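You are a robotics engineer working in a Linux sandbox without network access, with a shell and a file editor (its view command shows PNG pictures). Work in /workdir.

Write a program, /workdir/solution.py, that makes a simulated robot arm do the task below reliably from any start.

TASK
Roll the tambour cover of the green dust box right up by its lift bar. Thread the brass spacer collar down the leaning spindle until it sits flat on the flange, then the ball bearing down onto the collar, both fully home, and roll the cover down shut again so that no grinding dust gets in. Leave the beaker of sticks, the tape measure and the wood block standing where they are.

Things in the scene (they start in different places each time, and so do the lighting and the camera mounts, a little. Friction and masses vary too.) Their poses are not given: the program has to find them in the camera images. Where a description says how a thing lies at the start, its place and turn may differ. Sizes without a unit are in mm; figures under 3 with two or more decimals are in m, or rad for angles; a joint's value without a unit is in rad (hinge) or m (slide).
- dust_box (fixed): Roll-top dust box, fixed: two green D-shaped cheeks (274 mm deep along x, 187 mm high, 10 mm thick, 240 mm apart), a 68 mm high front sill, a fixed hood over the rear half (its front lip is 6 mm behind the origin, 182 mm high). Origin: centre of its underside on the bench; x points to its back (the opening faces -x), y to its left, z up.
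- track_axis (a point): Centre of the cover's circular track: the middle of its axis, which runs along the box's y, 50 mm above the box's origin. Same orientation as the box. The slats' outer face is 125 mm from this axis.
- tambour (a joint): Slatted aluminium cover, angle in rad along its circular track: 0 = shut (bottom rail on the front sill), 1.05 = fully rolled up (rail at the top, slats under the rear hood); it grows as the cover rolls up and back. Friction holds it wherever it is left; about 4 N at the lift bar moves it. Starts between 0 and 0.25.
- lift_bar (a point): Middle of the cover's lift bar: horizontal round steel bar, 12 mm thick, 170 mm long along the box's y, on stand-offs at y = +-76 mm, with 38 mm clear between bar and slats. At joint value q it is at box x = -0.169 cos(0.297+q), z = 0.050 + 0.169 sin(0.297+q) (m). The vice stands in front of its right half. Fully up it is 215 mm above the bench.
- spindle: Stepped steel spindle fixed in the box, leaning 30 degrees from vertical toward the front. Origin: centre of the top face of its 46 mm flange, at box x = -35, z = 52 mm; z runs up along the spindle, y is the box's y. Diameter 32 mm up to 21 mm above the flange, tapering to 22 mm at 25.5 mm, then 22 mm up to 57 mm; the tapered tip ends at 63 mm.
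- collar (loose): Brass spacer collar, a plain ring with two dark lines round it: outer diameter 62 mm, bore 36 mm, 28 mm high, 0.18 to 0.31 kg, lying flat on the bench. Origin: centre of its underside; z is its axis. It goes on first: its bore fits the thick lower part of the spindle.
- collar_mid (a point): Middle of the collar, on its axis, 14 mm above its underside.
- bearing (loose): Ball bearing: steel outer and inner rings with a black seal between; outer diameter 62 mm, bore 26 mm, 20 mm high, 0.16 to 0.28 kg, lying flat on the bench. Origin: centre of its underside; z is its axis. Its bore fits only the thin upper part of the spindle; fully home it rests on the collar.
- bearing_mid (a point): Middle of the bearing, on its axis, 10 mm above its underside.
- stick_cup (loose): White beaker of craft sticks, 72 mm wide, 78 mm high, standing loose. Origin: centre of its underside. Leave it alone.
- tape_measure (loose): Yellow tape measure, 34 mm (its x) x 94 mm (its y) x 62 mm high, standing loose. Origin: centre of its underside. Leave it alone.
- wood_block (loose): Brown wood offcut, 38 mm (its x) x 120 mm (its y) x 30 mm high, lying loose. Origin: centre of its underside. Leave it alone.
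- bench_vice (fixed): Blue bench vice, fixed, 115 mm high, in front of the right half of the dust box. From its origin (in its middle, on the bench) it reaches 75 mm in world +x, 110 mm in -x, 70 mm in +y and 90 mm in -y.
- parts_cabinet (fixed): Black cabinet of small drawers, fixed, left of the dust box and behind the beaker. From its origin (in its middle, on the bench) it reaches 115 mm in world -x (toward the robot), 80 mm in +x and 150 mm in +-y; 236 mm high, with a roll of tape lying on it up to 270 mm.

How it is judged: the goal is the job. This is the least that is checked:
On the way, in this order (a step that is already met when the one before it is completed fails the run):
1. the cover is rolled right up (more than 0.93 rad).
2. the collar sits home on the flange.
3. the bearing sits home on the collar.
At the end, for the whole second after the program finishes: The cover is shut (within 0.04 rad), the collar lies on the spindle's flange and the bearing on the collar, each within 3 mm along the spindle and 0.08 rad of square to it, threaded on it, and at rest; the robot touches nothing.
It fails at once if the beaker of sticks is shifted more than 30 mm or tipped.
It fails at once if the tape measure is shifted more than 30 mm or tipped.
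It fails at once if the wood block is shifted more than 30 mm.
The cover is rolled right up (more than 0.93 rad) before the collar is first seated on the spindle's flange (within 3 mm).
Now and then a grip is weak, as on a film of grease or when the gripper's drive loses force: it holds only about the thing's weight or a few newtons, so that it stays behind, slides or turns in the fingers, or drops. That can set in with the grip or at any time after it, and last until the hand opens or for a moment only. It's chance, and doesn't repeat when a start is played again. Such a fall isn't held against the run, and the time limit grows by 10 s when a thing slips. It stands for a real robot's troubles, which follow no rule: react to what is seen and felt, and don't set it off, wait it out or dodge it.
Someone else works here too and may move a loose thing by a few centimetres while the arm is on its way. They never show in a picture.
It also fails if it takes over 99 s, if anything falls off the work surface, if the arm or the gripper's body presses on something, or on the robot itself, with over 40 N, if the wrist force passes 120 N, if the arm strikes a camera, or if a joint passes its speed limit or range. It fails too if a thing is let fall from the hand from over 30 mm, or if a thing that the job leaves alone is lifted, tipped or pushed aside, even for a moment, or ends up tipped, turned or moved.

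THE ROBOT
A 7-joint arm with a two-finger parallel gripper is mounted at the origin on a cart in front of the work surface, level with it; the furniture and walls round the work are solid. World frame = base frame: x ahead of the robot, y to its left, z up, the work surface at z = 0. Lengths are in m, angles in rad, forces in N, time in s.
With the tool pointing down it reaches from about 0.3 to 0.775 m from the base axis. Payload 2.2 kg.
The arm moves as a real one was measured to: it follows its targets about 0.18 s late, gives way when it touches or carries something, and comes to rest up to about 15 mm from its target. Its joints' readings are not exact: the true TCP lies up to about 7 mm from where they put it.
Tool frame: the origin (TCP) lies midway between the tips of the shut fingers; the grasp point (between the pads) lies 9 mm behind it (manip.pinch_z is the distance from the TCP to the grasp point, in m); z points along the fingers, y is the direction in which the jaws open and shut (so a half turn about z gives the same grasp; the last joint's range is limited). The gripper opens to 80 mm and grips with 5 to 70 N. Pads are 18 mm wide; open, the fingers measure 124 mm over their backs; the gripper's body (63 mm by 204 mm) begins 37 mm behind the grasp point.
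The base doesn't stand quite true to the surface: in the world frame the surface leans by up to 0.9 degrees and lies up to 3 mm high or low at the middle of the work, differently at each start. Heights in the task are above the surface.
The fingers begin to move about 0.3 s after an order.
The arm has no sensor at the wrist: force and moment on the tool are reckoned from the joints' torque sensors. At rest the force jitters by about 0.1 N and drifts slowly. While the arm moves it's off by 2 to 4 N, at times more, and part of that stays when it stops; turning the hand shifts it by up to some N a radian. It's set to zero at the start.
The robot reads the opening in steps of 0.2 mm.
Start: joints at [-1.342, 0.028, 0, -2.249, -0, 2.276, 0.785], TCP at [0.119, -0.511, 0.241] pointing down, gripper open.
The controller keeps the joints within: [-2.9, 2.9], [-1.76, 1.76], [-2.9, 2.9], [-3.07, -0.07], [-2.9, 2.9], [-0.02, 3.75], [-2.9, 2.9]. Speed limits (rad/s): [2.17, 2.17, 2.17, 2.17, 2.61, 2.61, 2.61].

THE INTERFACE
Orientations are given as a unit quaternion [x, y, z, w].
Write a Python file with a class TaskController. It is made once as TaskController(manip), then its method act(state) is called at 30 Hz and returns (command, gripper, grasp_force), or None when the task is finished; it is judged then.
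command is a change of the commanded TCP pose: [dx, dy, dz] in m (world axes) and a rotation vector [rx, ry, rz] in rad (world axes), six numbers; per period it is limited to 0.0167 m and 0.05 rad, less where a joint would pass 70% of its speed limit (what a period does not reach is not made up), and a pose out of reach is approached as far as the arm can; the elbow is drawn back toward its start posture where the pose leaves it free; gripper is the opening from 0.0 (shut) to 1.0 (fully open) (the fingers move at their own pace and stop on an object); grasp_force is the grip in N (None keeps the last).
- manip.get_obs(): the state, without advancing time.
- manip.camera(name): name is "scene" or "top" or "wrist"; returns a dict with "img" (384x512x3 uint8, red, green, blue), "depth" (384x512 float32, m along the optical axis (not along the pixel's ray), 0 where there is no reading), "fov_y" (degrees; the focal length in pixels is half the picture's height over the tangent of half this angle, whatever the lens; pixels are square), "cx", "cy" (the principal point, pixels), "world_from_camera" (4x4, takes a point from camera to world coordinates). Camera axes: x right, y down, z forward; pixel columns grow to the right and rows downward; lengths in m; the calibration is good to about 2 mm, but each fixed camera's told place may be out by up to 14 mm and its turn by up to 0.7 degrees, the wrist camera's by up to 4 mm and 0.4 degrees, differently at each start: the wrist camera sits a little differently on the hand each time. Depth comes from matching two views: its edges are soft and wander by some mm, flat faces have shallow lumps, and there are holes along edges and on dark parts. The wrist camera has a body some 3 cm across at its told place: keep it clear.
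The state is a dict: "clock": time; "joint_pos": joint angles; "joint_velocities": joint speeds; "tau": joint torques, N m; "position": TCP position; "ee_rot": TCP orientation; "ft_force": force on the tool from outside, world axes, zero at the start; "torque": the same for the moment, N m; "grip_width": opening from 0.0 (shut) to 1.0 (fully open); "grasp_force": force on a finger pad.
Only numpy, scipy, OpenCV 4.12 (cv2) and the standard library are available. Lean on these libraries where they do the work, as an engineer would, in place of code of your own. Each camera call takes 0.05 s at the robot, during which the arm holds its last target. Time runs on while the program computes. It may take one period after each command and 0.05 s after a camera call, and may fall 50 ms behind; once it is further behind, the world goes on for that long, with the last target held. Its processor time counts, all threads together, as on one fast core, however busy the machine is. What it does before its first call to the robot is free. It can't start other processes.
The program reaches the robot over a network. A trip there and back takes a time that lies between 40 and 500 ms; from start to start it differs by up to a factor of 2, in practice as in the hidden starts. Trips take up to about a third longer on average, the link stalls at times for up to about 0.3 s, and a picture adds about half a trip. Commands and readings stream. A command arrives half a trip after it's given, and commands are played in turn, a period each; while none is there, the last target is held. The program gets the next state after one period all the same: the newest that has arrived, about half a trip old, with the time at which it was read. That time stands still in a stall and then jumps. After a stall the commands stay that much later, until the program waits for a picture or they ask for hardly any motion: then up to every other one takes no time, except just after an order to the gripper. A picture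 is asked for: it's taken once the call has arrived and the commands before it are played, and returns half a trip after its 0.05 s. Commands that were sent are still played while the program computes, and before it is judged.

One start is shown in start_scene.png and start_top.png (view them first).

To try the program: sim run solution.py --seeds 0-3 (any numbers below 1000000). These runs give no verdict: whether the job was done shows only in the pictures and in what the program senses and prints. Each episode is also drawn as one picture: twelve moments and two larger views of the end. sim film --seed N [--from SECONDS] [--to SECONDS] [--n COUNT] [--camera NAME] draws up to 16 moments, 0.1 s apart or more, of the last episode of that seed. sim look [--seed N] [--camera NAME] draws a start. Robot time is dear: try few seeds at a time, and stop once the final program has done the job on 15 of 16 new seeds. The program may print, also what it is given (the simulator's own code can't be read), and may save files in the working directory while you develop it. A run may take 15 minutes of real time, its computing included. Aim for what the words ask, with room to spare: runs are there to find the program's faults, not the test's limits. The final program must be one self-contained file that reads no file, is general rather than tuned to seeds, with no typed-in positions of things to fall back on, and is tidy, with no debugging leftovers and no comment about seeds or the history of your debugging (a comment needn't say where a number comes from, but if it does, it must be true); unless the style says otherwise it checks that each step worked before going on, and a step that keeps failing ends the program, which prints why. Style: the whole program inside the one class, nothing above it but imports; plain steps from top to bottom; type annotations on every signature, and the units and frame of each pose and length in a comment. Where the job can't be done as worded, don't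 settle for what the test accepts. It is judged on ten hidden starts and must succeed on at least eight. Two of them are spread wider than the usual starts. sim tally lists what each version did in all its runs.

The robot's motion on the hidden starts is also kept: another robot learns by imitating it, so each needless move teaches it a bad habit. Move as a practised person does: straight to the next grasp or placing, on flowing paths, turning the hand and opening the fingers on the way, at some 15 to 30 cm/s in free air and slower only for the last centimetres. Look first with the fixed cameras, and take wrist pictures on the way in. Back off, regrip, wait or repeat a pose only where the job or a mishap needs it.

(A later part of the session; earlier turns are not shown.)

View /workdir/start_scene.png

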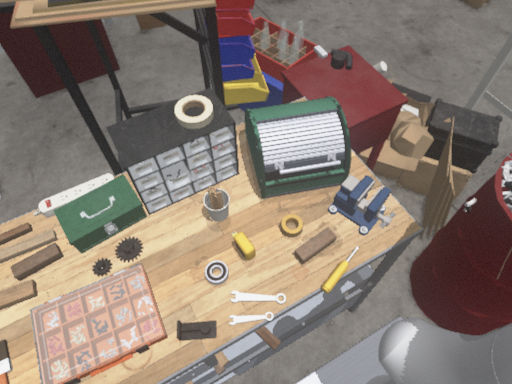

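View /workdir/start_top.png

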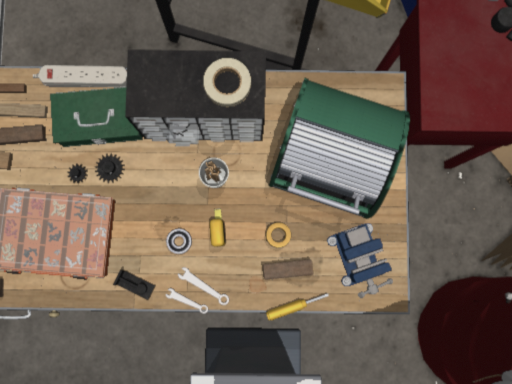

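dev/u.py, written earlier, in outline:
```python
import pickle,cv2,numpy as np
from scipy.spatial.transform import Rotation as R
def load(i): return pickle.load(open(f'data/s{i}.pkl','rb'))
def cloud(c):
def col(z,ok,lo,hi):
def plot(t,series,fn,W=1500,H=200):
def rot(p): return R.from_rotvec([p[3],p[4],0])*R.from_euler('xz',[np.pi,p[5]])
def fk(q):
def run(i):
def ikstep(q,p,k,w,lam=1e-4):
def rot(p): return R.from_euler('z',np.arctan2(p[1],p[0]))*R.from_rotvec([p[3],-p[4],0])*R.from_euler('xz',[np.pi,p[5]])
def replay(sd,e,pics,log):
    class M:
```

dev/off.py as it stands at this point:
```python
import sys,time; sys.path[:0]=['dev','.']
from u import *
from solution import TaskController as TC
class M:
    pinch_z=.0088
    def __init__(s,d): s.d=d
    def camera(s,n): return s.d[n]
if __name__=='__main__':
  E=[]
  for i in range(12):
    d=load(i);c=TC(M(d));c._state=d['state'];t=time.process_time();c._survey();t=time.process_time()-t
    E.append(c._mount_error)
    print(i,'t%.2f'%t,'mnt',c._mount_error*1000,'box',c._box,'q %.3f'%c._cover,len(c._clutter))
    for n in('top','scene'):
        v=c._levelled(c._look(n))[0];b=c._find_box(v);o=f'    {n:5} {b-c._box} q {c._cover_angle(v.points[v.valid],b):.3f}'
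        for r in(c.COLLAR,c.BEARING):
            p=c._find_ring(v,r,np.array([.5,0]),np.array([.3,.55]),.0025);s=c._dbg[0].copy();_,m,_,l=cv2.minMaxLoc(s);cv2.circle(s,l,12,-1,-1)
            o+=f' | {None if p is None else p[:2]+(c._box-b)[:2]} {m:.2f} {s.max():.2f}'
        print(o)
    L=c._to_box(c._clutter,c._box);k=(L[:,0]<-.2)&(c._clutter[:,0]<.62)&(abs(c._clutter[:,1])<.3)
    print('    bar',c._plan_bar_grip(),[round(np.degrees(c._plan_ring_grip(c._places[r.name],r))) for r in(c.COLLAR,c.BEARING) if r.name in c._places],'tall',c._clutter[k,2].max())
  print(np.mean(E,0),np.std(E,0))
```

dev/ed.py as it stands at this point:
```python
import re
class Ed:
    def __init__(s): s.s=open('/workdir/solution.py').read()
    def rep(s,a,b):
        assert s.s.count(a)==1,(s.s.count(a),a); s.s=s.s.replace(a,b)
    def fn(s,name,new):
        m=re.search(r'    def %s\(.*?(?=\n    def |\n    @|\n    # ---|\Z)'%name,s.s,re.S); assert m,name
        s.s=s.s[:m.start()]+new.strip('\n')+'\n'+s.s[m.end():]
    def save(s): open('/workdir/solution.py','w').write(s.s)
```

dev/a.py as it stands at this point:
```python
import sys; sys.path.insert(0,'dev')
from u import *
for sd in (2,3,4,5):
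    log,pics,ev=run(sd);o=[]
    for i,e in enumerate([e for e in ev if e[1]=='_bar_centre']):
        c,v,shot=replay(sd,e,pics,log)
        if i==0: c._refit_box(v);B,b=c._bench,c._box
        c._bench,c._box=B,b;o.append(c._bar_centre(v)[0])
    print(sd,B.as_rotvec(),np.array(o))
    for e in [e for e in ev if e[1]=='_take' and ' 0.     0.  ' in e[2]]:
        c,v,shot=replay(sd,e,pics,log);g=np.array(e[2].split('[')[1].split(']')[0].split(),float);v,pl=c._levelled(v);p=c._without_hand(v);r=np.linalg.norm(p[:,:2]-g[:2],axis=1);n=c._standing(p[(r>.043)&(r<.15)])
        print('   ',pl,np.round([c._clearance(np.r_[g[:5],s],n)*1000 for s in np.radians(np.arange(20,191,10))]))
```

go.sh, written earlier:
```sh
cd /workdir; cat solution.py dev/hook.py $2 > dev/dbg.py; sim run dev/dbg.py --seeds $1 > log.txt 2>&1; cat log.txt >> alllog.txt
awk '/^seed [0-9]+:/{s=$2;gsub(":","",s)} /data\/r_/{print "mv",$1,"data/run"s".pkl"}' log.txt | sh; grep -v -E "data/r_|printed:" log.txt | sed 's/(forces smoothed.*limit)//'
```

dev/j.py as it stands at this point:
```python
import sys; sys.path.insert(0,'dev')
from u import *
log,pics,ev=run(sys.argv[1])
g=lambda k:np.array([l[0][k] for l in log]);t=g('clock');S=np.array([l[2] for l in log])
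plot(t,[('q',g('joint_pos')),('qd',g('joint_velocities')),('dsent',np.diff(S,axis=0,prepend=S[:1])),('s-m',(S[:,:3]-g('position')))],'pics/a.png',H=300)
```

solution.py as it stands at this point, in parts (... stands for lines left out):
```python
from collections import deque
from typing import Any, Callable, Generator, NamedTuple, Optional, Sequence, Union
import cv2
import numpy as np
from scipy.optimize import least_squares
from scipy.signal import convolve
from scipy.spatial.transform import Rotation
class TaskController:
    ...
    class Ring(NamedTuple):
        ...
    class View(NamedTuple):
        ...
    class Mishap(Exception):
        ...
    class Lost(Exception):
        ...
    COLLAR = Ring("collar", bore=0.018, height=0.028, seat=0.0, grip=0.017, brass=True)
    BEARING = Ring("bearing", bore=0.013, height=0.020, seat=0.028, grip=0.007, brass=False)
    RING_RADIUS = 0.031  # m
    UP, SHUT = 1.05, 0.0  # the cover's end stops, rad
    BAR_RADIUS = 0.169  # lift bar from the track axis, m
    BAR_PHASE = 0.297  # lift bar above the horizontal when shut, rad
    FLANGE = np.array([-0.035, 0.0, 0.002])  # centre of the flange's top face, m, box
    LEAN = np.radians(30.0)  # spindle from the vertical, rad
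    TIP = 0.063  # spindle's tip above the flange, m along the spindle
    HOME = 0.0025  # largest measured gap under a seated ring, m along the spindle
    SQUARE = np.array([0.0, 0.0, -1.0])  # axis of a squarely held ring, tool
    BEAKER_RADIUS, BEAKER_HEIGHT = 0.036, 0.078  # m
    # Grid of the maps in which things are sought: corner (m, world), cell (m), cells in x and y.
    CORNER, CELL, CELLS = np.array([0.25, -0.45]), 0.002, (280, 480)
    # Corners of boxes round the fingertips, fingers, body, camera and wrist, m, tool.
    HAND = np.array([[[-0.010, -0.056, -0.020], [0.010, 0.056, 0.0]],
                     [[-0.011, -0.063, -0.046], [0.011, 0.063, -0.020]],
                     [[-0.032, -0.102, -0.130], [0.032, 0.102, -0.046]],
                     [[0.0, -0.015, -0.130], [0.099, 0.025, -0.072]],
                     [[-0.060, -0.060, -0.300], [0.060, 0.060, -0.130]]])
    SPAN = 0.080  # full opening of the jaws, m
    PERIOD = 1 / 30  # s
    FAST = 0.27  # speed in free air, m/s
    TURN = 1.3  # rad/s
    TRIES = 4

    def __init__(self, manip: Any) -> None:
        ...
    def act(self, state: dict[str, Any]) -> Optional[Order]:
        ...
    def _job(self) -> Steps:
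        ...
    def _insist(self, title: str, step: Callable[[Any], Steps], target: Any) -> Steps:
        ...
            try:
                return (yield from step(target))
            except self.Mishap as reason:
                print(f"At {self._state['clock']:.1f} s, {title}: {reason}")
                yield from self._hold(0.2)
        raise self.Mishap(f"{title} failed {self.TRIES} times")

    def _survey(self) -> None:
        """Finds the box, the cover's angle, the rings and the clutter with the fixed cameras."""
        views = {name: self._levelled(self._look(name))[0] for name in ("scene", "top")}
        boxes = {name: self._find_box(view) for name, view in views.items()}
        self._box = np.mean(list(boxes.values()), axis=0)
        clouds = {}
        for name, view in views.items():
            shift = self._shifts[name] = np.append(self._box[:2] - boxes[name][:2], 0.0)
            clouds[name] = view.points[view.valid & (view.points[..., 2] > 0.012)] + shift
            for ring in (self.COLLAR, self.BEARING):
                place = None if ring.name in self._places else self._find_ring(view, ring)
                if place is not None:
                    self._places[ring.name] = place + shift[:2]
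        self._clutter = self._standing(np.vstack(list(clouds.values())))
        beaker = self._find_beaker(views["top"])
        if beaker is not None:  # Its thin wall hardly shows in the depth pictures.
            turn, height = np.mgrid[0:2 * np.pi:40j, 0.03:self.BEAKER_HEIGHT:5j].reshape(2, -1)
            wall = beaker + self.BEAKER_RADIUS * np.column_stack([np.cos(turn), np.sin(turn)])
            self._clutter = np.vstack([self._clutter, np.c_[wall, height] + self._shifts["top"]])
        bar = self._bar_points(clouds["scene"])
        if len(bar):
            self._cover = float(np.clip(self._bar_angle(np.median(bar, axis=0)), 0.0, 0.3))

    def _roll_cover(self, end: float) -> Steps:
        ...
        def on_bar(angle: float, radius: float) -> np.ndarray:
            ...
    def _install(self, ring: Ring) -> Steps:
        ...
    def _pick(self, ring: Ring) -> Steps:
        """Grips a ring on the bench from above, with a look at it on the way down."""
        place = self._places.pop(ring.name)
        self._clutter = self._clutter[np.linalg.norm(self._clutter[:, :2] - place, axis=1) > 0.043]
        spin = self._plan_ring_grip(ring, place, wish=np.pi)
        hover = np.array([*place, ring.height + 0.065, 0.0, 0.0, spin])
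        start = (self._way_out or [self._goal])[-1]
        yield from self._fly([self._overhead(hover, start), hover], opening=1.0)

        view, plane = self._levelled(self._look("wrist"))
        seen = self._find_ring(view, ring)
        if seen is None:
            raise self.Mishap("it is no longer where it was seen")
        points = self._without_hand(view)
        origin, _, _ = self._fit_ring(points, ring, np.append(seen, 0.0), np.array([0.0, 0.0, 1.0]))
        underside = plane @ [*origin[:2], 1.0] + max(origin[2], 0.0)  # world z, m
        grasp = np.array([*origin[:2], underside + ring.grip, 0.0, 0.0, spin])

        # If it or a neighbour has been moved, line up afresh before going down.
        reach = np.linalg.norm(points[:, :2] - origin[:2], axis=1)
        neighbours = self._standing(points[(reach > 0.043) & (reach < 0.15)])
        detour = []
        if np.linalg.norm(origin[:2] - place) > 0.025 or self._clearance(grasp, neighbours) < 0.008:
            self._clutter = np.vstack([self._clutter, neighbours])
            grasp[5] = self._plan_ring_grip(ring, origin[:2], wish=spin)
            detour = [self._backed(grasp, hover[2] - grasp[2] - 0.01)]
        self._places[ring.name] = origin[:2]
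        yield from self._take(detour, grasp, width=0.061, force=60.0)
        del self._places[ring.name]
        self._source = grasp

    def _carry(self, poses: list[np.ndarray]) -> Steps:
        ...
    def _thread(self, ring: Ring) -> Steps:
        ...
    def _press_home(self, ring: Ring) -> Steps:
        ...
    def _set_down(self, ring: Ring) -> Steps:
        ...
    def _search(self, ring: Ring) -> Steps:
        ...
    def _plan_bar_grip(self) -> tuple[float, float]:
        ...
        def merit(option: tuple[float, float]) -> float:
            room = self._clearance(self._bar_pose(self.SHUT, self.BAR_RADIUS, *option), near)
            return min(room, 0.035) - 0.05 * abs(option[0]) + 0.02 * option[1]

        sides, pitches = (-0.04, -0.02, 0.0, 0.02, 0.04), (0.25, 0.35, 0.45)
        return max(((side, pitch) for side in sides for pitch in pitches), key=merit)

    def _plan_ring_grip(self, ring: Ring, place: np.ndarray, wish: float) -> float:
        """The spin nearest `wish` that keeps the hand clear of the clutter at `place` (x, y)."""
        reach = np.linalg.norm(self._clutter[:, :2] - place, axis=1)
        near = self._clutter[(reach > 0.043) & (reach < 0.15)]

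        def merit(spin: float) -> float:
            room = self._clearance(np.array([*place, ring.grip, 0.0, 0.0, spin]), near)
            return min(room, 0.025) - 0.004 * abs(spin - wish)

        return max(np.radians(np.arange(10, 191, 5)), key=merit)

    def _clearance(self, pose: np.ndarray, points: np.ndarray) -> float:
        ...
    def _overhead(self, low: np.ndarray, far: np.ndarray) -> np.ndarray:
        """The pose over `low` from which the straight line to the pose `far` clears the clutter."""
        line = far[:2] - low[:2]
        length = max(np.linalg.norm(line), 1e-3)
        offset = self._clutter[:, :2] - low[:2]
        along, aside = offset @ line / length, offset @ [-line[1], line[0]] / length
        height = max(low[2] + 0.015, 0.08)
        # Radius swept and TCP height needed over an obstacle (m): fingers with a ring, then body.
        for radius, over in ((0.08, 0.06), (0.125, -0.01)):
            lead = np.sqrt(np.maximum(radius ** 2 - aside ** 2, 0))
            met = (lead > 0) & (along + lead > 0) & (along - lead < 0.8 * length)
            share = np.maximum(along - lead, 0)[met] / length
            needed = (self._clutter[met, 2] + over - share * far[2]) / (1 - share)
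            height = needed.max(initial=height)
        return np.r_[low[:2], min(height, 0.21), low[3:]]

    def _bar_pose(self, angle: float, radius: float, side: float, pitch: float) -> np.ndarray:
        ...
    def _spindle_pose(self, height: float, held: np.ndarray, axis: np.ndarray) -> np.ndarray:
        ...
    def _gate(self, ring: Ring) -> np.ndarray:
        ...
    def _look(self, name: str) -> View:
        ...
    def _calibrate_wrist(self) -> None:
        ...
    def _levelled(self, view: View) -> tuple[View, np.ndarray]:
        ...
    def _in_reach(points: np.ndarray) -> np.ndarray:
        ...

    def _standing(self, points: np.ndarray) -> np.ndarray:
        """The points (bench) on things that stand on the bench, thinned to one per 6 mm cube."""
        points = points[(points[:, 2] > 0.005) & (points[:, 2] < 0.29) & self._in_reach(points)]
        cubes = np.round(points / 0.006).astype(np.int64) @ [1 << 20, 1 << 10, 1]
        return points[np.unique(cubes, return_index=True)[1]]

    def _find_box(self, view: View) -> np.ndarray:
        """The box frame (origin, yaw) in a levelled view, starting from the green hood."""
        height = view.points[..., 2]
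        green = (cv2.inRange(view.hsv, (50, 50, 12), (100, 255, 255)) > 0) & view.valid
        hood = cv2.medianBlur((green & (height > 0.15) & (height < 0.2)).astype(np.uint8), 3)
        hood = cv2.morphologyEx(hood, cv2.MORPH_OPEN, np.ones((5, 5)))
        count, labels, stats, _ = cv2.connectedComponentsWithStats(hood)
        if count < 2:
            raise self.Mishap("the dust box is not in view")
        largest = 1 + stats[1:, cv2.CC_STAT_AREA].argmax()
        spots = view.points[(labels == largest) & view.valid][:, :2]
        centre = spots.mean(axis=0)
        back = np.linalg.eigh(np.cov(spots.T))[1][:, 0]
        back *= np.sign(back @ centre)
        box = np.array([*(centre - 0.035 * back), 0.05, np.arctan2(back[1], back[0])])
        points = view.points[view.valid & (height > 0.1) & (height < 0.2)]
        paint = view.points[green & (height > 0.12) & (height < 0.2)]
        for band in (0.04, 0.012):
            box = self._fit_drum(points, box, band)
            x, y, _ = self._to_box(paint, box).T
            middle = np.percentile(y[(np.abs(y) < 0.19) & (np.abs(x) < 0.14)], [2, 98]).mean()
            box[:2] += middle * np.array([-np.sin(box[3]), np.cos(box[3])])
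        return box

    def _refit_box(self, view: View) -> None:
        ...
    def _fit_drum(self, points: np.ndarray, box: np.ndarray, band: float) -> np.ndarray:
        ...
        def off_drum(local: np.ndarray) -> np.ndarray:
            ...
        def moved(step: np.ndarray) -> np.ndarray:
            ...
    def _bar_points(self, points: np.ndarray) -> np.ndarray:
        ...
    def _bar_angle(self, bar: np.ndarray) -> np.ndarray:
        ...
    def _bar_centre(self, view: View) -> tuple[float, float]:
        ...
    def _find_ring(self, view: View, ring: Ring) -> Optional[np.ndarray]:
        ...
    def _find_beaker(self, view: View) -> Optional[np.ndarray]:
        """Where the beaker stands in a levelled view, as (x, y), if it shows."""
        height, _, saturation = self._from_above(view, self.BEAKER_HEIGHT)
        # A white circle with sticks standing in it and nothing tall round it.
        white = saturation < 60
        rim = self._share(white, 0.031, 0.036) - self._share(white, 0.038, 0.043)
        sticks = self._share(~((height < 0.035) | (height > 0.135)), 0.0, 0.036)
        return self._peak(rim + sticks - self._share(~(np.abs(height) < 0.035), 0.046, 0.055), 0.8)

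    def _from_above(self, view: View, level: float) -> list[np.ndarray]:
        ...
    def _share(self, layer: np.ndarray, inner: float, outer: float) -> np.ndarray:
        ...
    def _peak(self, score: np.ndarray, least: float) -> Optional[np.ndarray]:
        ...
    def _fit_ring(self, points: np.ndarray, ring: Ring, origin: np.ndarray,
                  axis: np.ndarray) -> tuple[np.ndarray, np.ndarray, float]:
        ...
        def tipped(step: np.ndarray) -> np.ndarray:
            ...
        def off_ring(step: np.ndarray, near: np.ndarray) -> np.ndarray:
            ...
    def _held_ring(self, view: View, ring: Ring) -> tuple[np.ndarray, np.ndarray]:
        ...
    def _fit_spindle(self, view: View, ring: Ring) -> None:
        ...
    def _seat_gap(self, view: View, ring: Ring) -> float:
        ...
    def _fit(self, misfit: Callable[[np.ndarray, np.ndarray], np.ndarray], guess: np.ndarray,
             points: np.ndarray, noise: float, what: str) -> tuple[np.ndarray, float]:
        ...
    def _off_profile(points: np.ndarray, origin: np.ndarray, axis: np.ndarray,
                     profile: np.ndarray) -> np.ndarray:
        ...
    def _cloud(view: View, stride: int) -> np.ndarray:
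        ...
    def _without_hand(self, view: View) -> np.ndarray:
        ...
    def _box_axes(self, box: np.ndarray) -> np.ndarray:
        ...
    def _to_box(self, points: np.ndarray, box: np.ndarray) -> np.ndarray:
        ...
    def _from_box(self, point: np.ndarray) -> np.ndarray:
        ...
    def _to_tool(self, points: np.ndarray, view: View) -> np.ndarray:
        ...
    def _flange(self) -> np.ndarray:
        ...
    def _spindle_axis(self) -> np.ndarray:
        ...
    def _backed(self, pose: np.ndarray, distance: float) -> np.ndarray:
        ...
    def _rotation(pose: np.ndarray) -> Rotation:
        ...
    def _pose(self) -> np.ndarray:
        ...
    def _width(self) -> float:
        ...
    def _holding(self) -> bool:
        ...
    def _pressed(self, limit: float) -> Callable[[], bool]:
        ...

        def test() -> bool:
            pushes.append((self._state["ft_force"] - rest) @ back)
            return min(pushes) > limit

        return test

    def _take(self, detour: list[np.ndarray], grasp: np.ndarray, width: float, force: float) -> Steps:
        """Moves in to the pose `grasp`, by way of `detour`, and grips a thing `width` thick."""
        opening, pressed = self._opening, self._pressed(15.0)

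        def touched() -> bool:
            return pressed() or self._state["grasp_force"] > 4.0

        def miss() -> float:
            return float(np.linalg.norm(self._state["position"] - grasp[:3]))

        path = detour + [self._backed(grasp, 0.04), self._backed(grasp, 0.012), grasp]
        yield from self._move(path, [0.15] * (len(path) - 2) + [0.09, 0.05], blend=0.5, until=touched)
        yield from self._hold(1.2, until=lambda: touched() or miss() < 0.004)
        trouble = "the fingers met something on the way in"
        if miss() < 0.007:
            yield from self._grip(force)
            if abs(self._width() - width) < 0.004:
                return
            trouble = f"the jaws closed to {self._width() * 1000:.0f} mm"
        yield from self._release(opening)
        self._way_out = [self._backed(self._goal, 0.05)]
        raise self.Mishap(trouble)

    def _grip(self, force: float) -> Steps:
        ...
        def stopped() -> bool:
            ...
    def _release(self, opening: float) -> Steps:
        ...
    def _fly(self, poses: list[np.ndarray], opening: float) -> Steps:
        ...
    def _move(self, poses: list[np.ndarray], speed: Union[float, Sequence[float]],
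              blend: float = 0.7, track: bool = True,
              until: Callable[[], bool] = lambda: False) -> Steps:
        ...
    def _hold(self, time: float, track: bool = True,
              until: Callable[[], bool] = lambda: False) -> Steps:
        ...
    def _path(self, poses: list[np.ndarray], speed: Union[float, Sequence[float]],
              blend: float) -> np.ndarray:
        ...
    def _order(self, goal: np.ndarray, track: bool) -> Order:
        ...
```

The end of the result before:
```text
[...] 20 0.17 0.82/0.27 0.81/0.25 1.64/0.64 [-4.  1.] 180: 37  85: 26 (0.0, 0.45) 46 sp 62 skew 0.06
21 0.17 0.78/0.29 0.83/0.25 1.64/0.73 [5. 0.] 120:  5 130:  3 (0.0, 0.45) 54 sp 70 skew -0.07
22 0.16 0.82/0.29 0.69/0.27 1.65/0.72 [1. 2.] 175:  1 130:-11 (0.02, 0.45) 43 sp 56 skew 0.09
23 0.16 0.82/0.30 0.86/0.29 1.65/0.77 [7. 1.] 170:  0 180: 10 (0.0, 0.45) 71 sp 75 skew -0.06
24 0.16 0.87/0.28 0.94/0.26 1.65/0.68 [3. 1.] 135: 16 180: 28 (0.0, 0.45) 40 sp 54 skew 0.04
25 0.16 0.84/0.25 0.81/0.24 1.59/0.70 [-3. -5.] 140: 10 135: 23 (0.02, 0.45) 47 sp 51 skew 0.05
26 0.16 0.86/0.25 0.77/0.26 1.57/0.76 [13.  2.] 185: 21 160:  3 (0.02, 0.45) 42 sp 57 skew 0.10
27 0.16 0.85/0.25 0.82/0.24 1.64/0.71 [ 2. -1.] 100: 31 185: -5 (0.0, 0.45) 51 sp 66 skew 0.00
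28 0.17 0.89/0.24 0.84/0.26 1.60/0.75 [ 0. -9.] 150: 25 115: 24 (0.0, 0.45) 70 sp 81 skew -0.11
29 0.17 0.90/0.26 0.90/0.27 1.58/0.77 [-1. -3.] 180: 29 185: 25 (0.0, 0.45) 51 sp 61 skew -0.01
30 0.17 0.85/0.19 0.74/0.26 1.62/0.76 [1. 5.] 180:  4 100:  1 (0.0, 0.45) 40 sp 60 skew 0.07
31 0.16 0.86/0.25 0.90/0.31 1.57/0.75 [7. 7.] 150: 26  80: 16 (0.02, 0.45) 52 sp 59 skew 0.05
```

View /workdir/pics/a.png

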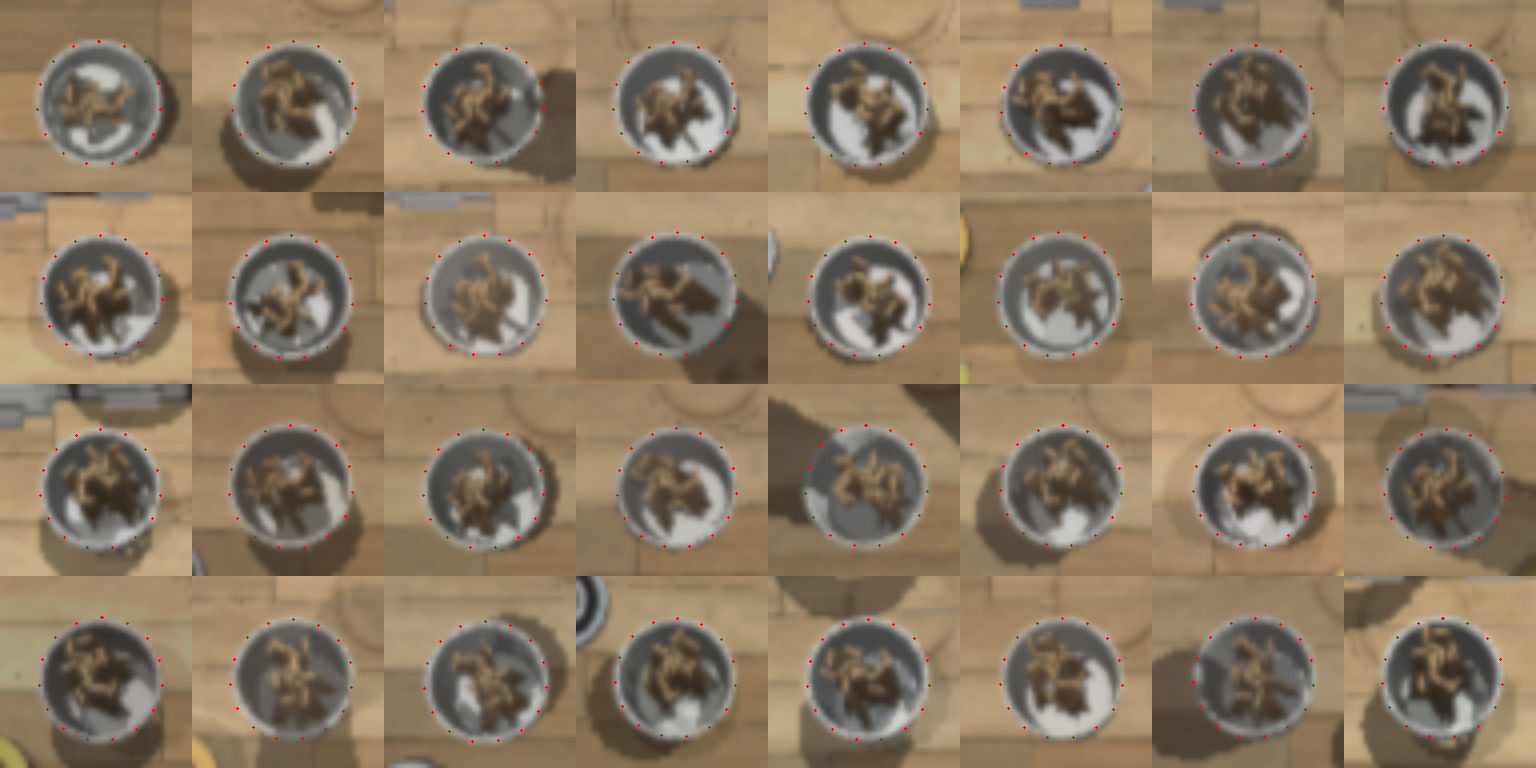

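```bash
cd /workdir; cat > dev/lay2.py <<'E'
import sys; sys.path[:0]=['dev','.']
from u import *
from off import M,TC
ims=[]
for sd,k in [a.split(':') for a in sys.argv[1:]]:
    d=load(sd);c=TC(M(d));c._state=d['state'];c._survey()
    for g in (c.COLLAR,c.BEARING)[:int(k)+1]:
        o=c._places[g.name];c._clutter=c._clutter[np.linalg.norm(c._clutter[:,:2]-o,axis=1)>.043]
    s=c._plan_ring_grip(g,o,np.pi) if not hasattr(c,'_grasp_pose') else c._plan_ring_grip(g,np.r_[o,0],np.pi);pose=np.r_[o,g.grip,0,0,s] if np.isscalar(s) else c._grasp_pose(g,np.r_[o,0],*s);P=c._clutter;P=P[np.linalg.norm(P[:,:2]-o,axis=1)<.2]
    im=np.full((400,400,3),255,np.uint8);px=lambda q:(int(200-q[1]*1300),int(200-q[0]*1300))
    for q in P[np.argsort(P[:,2])]: cv2.circle(im,px(q[:2]-o),2,cv2.applyColorMap(np.uint8([[min(255,q[2]/.12*255)]]),cv2.COLORMAP_TURBO)[0,0].tolist(),-1)
    for lo,hi in c.HAND:
        cv2.polylines(im,[np.array([px(c._rotation(pose).apply([x,y,hi[2]])[:2]+pose[:2]-o) for x,y in((lo[0],lo[1]),(lo[0],hi[1]),(hi[0],hi[1]),(hi[0],lo[1]))])],True,(0,0,0))
    D=np.array([c._clearance(pose,q[None]) for q in P]);q=P[D.argmin()];cv2.circle(im,px(q[:2]-o),8,(255,0,255),2)
    cv2.putText(im,'%s:%s %d z%d'%(sd,k,D.min()*1000,q[2]*1000),(5,390),0,.6,(0,0,0),2);im[0]=0;im[:,0]=0;ims.append(im)
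cv2.imwrite('pics/a.png',np.vstack([np.hstack(ims[i:i+4]) for i in range(0,len(ims),4)]))
E
python3 dev/lay2.py 3:0 5:1 11:0 12:0 12:1 13:0 14:0 17:0 21:0 21:1 22:0 22:1 23:0 26:1 27:1 30:1
```

View /workdir/pics/a.png

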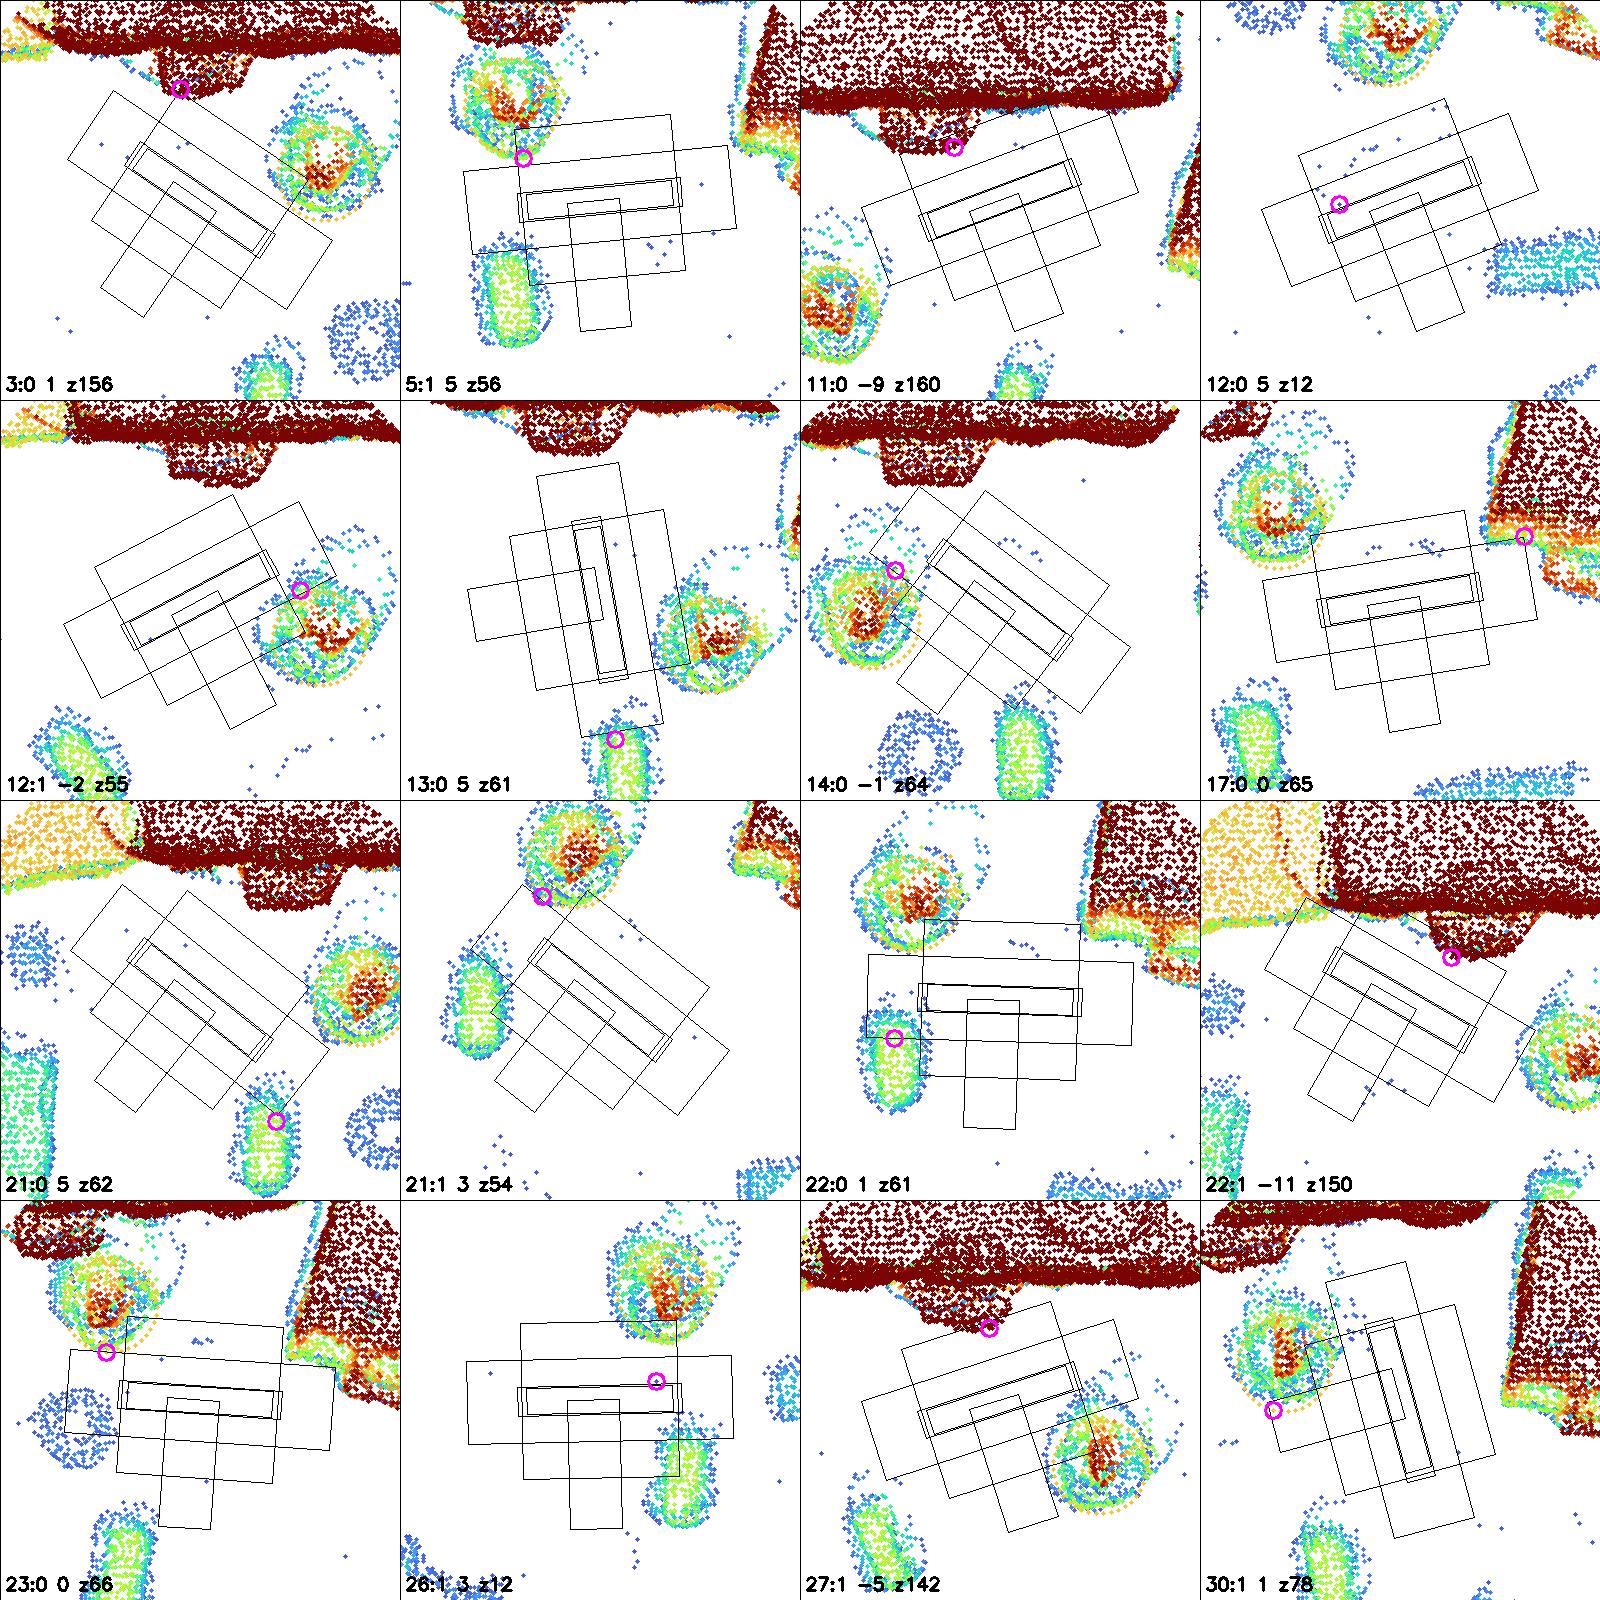

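```bash
cd /workdir; cat > dev/e4.py <<'E'
from ed import Ed
e=Ed()
e.fn('_survey','''
    def _survey(self) -> None:
        """Finds the box, the cover's angle, the rings and the clutter with the fixed cameras."""
        views = {name: self._levelled(self._look(name))[0] for name in ("top", "scene")}
        boxes = {name: self._find_box(view) for name, view in views.items()}
        self._box = np.mean(list(boxes.values()), axis=0)
        for name, view in views.items():
            self._shifts[name] = np.append(self._box[:2] - boxes[name][:2], 0.0)
            for ring in (self.COLLAR, self.BEARING):
                place = None if ring.name in self._places else self._find_ring(view, ring)
                if place is not None:
                    self._places[ring.name] = place + self._shifts[name][:2]
        self._clutter = self._map_clutter(views["top"]) + self._shifts["top"]
        bar = self._bar_points(self._cloud(views["scene"], 1) + self._shifts["scene"])
        if len(bar):
            self._cover = float(np.clip(self._bar_angle(np.median(bar, axis=0)), 0.0, 0.3))
''')
e.rep('''    def _find_box(self''','''    def _map_clutter(self, view: View) -> np.ndarray:
        """Points (bench) on all that stands on the bench, from a levelled view from above."""
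        raised = view.valid & (view.points[..., 2] > 0.012)
        raised &= cv2.medianBlur(raised.astype(np.uint8), 3) > 0
        points, beaker = self._standing(view.points[raised]), self._find_beaker(view)
        if beaker is None:
            return points
        # Depth hardly shows the beaker's thin wall and sticks, so its known outline stands in.
        turn = np.linspace(0, 2 * np.pi, 40)
        circle = np.column_stack([np.cos(turn), np.sin(turn), np.zeros(40)])
        outline = [radius * circle + [*beaker, height] for radius, height in self.BEAKER]
        return np.vstack([points[np.linalg.norm(points[:, :2] - beaker, axis=1) > 0.045], *outline])

    def _find_box(self''')
e.rep("""    BEAKER_RADIUS, BEAKER_HEIGHT = 0.036, 0.078  # m
""","""    # Circles round the beaker's rim, its wall and its sticks: (radius, height), m, bench.
    BEAKER = ((0.036, 0.078), (0.036, 0.06), (0.036, 0.04), (0.036, 0.02), (0.028, 0.1), (0.028, 0.122))
""")
e.rep("self.BEAKER_HEIGHT)","self.BEAKER[0][1])")
e.rep("0.046, 0.055), 0.8)","0.046, 0.055), 1.1)")
e.rep("""                     [[-0.032, -0.102, -0.130], [0.032, 0.102, -0.046]],
                     [[0.0, -0.015, -0.130], [0.099, 0.025, -0.072]],
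                     [[-0.060, -0.060, -0.300], [0.060, 0.060, -0.130]]])""","""                     [[-0.025, -0.102, -0.080], [0.025, 0.102, -0.046]],
                     [[-0.032, -0.102, -0.300], [0.032, 0.102, -0.080]],
                     [[0.0, -0.015, -0.300], [0.099, 0.025, -0.072]],
                     [[-0.045, -0.030, -0.300], [0.045, 0.030, -0.115]]])""")
e.rep("# Corners of boxes round the fingertips, fingers, body, camera and wrist, m, tool.","# Corners of boxes round the fingertips, fingers, palm, body, camera and wrist, m, tool.")
e.rep("ring.height + 0.065, 0.0, 0.0, spin])","0.10, 0.0, 0.0, spin])")
e.rep("""        detour = []
        if np.linalg.norm(origin[:2] - place) > 0.025 or self._clearance(grasp, neighbours) < 0.008:
            self._clutter = np.vstack([self._clutter, neighbours])
            grasp[5] = self._plan_ring_grip(ring, origin[:2], wish=spin)
            detour = [self._backed(grasp, hover[2] - grasp[2] - 0.01)]
""","""        moved = np.linalg.norm(origin[:2] - place) > 0.016
        if not moved:  # A small difference is the fixed camera's error, shared by the clutter.
            self._clutter[:, :2] += origin[:2] - place
        self._clutter = np.vstack([self._clutter, neighbours])
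        if moved or self._clearance(grasp, neighbours) < 0.014:
            grasp[5] = self._plan_ring_grip(ring, origin[:2], wish=spin, enough=0.018)
        line_up = 0.025 if abs(grasp[5] - spin) < 0.2 and not moved else 0.008  # descent, m
        above = np.r_[grasp[:2], hover[2] - line_up, grasp[3:]]
""")
e.rep("self._take(detour, grasp, width=0.061","self._take([above], grasp, width=0.061")
e.rep("wish=np.pi)","wish=np.pi, enough=0.028)")
e.rep("place: np.ndarray, wish: float) -> float:","place: np.ndarray, wish: float, enough: float) -> float:")
e.rep('"""The spin nearest `wish` that keeps the hand clear of the clutter at `place` (x, y)."""','"""The spin near `wish` with the most room, up to `enough`, for a grip at `place` (x, y)."""')
e.rep("min(room, 0.025) - 0.004","min(room, enough) - 0.003")
e.rep("""    def _take(self, detour: list""","""    def _take(self, way: list""");e.rep("by way of `detour`","through the poses `way`");e.rep("path = detour + [","path = way + [")
e.rep("max(low[2] + 0.015, 0.08)","max(low[2] + 0.01, 0.09)")
e.save()
E
cd dev; python3 e4.py; cd ..; sed -i 's/(g,p,np.pi)/(g,p,np.pi,.028)/' dev/off2.py; sed -i 's/(g,o,np.pi)/(g,o,np.pi,.028)/' dev/lay2.py; python3 dev/off2.py | sed 's/\[.*\]//' | cut -c1-80
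cat > dev/hand.py <<'E'
_J = TaskController
class TaskController(_J):
    def _job(s):
        s._goal = s._sent = s._pose(); s._calibrate_wrist(); s._survey()
        yield from s._move([np.array([.40,.0,.40,0,0,1.57]), np.array([.5,.2,.58,0,1.1,1.57])], .3)
        yield from s._hold(.7); s._look('top'); s._look('scene')
E
bash dev/go.sh 12 dev/hand.py
cat > dev/a.py <<'E'
import sys; sys.path[:0]=['dev','.']
from u import *
from solution import TaskController as TC
log,pics,ev=run(12);s=log[-1][0];Rm=R.from_quat(s['ee_rot']).as_matrix();o=[]
for n,t,c in pics[-2:]:
    T=c['world_from_camera'];f=192/np.tan(np.radians(c['fov_y'])/2);K=np.array([[f,0,c['cx']],[0,f,c['cy']],[0,0,1]]);P=K@np.linalg.inv(T)[:3]
    sg=np.sign(Rm[2,1]);G=np.vstack([np.c_[Rm[:,0]*.0004,Rm[:,2]*.0004,s['position']+Rm@[-.12,sg*.095,-.2]],[0,0,1]])
    im=cv2.warpPerspective(c['img'][...,::-1].copy(),P@G,(600,600),flags=cv2.WARP_INVERSE_MAP|1)
    for x in range(0,600,25): cv2.line(im,(x,590),(x,600),(0,0,255))
    cv2.rectangle(im,(300-79,220),(379,385),(0,0,255));o.append(im)
cv2.imwrite('pics/a.png',np.hstack(o))
E
python3 dev/a.py
```

View /workdir/pics/a.png

```text
 0 0.24 0.75/0.24 0.73/0.24 1.66/0.71  155: 30 165: 28 (-0.02, 0.35) 38 sp 44 sk
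 1 0.16 0.67/0.18 0.74/0.22 1.63/0.75  180: 33  95: 29 (0.0, 0.45) 52 sp 76 skew
 2 0.18 0.71/0.33 0.68/0.30 1.63/0.66  130: 23 115: 29 (0.0, 0.45) 57 sp 67 skew
 3 0.19 0.73/0.29 0.71/0.27 1.71/0.67  125: 14 155: 18 (0.0, 0.45) 37 sp 53 skew
 4 0.15 0.76/0.41 0.75/0.23 1.69/0.70  160: 33 125: 25 (0.0, 0.45) 68 sp 82 skew
 5 0.16 0.83/0.37 0.74/0.27 1.63/0.72   95: 28 180: 10 (0.0, 0.45) 62 sp 80 skew
 6 0.16 0.81/0.33 0.79/0.23 1.65/0.70  180: 51 170: 27 (0.0, 0.45) 57 sp 67 skew
 7 0.16 0.78/0.34 0.73/0.36 1.67/0.73  140: 31  70: 28 (0.0, 0.45) 71 sp 75 skew
 8 0.17 0.82/0.35 0.76/0.30 1.62/0.74  170: 28 160: 14 (0.0, 0.45) 64 sp 75 skew
 9 0.16 0.78/0.37 0.67/0.41 1.61/0.71  135: 24 175: 29 (0.0, 0.25) 31 sp 61 skew
10 0.18 0.73/0.29 0.68/0.32 1.61/0.76  185: 34 120: 29 (-0.02, 0.45) 36 sp 64 sk
11 0.17 0.71/0.33 0.71/0.27 1.59/0.62  190:  2 175: 31 (0.0, 0.45) 72 sp 69 skew
12 0.17 0.73/0.26 0.64/0.21 1.70/0.75  180: 43 190:  9 (0.0, 0.45) 61 sp 72 skew
13 0.16 0.78/0.39 0.66/0.27 1.66/0.72   50: 23 190: 18 (0.0, 0.45) 53 sp 82 skew
14 0.16 0.66/0.24 0.74/0.28 1.62/0.78   50: 14  40: 13 (0.0, 0.45) 35 sp 66 skew
15 0.15 0.83/0.32 0.72/0.20 1.67/0.74   90: 33 185: 17 (0.0, 0.45) 64 sp 78 skew
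16 0.17 0.73/0.37 0.72/0.23 1.65/0.72  160: 18 190: 25 (0.0, 0.45) 63 sp 77 skew
17 0.17 0.64/0.33 0.68/0.27 1.60/0.73   95: 15 130: 18 (0.0, 0.45) 45 sp 66 skew
18 0.18 0.66/0.30 0.71/0.26 1.63/0.72   90: 15  85: 25 (0.0, 0.45) 61 sp 67 skew
19 0.18 0.81/0.25 0.65/0.18 1.62/0.75  180: 39  40: 27 (0.0, 0.45) 38 sp 67 skew
20 0.16 0.80/0.30 0.73/0.22 1.64/0.64  180: 41  90: 27 (0.0, 0.45) 52 sp 64 skew
21 0.19 0.71/0.31 0.72/0.18 1.64/0.73  120:  9 135: 10 (0.0, 0.45) 76 sp 70 skew
22 0.14 0.73/0.37 0.58/0.21 1.65/0.72  175:  5 140:  4 (0.02, 0.45) 49 sp 59 ske
23 0.16 0.67/0.35 0.72/0.23 1.65/0.77   80:  8 150: 22 (0.0, 0.45) 80 sp 75 skew
24 0.18 0.72/0.27 0.76/0.22 1.65/0.68  105: 23 180: 39 (0.0, 0.45) 48 sp 60 skew
25 0.17 0.61/0.35 0.71/0.36 1.59/0.70  145: 14 160: 30 (0.0, 0.45) 40 sp 56 skew
26 0.16 0.81/0.22 0.66/0.35 1.57/0.76  180: 33 150:  6 (0.02, 0.45) 50 sp 55 ske
27 0.17 0.75/0.22 0.66/0.27 1.64/0.71  105: 35 180:  5 (0.0, 0.45) 57 sp 71 skew
28 0.17 0.73/0.34 0.67/0.21 1.60/0.75  160: 31 120: 31 (0.0, 0.45) 72 sp 81 skew
29 0.17 0.83/0.32 0.71/0.31 1.58/0.77  180: 39 180: 29 (0.0, 0.45) 51 sp 64 skew
30 0.16 0.76/0.30 0.70/0.35 1.62/0.76  175: 26 110:  1 (0.0, 0.45) 46 sp 65 skew
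31 0.17 0.69/0.32 0.69/0.35 1.57/0.75  160: 29  85: 26 (0.0, 0.45) 39 sp 61 skew
seed 12: ran (6.9 s, 0.06 s of it while the program computed)
  peaks : {'wrist_N': 2.04, 'joint_speed': 0.46}
seed 12 drawn, picture: /workdir/pics/film_41_12.png
1 run
```

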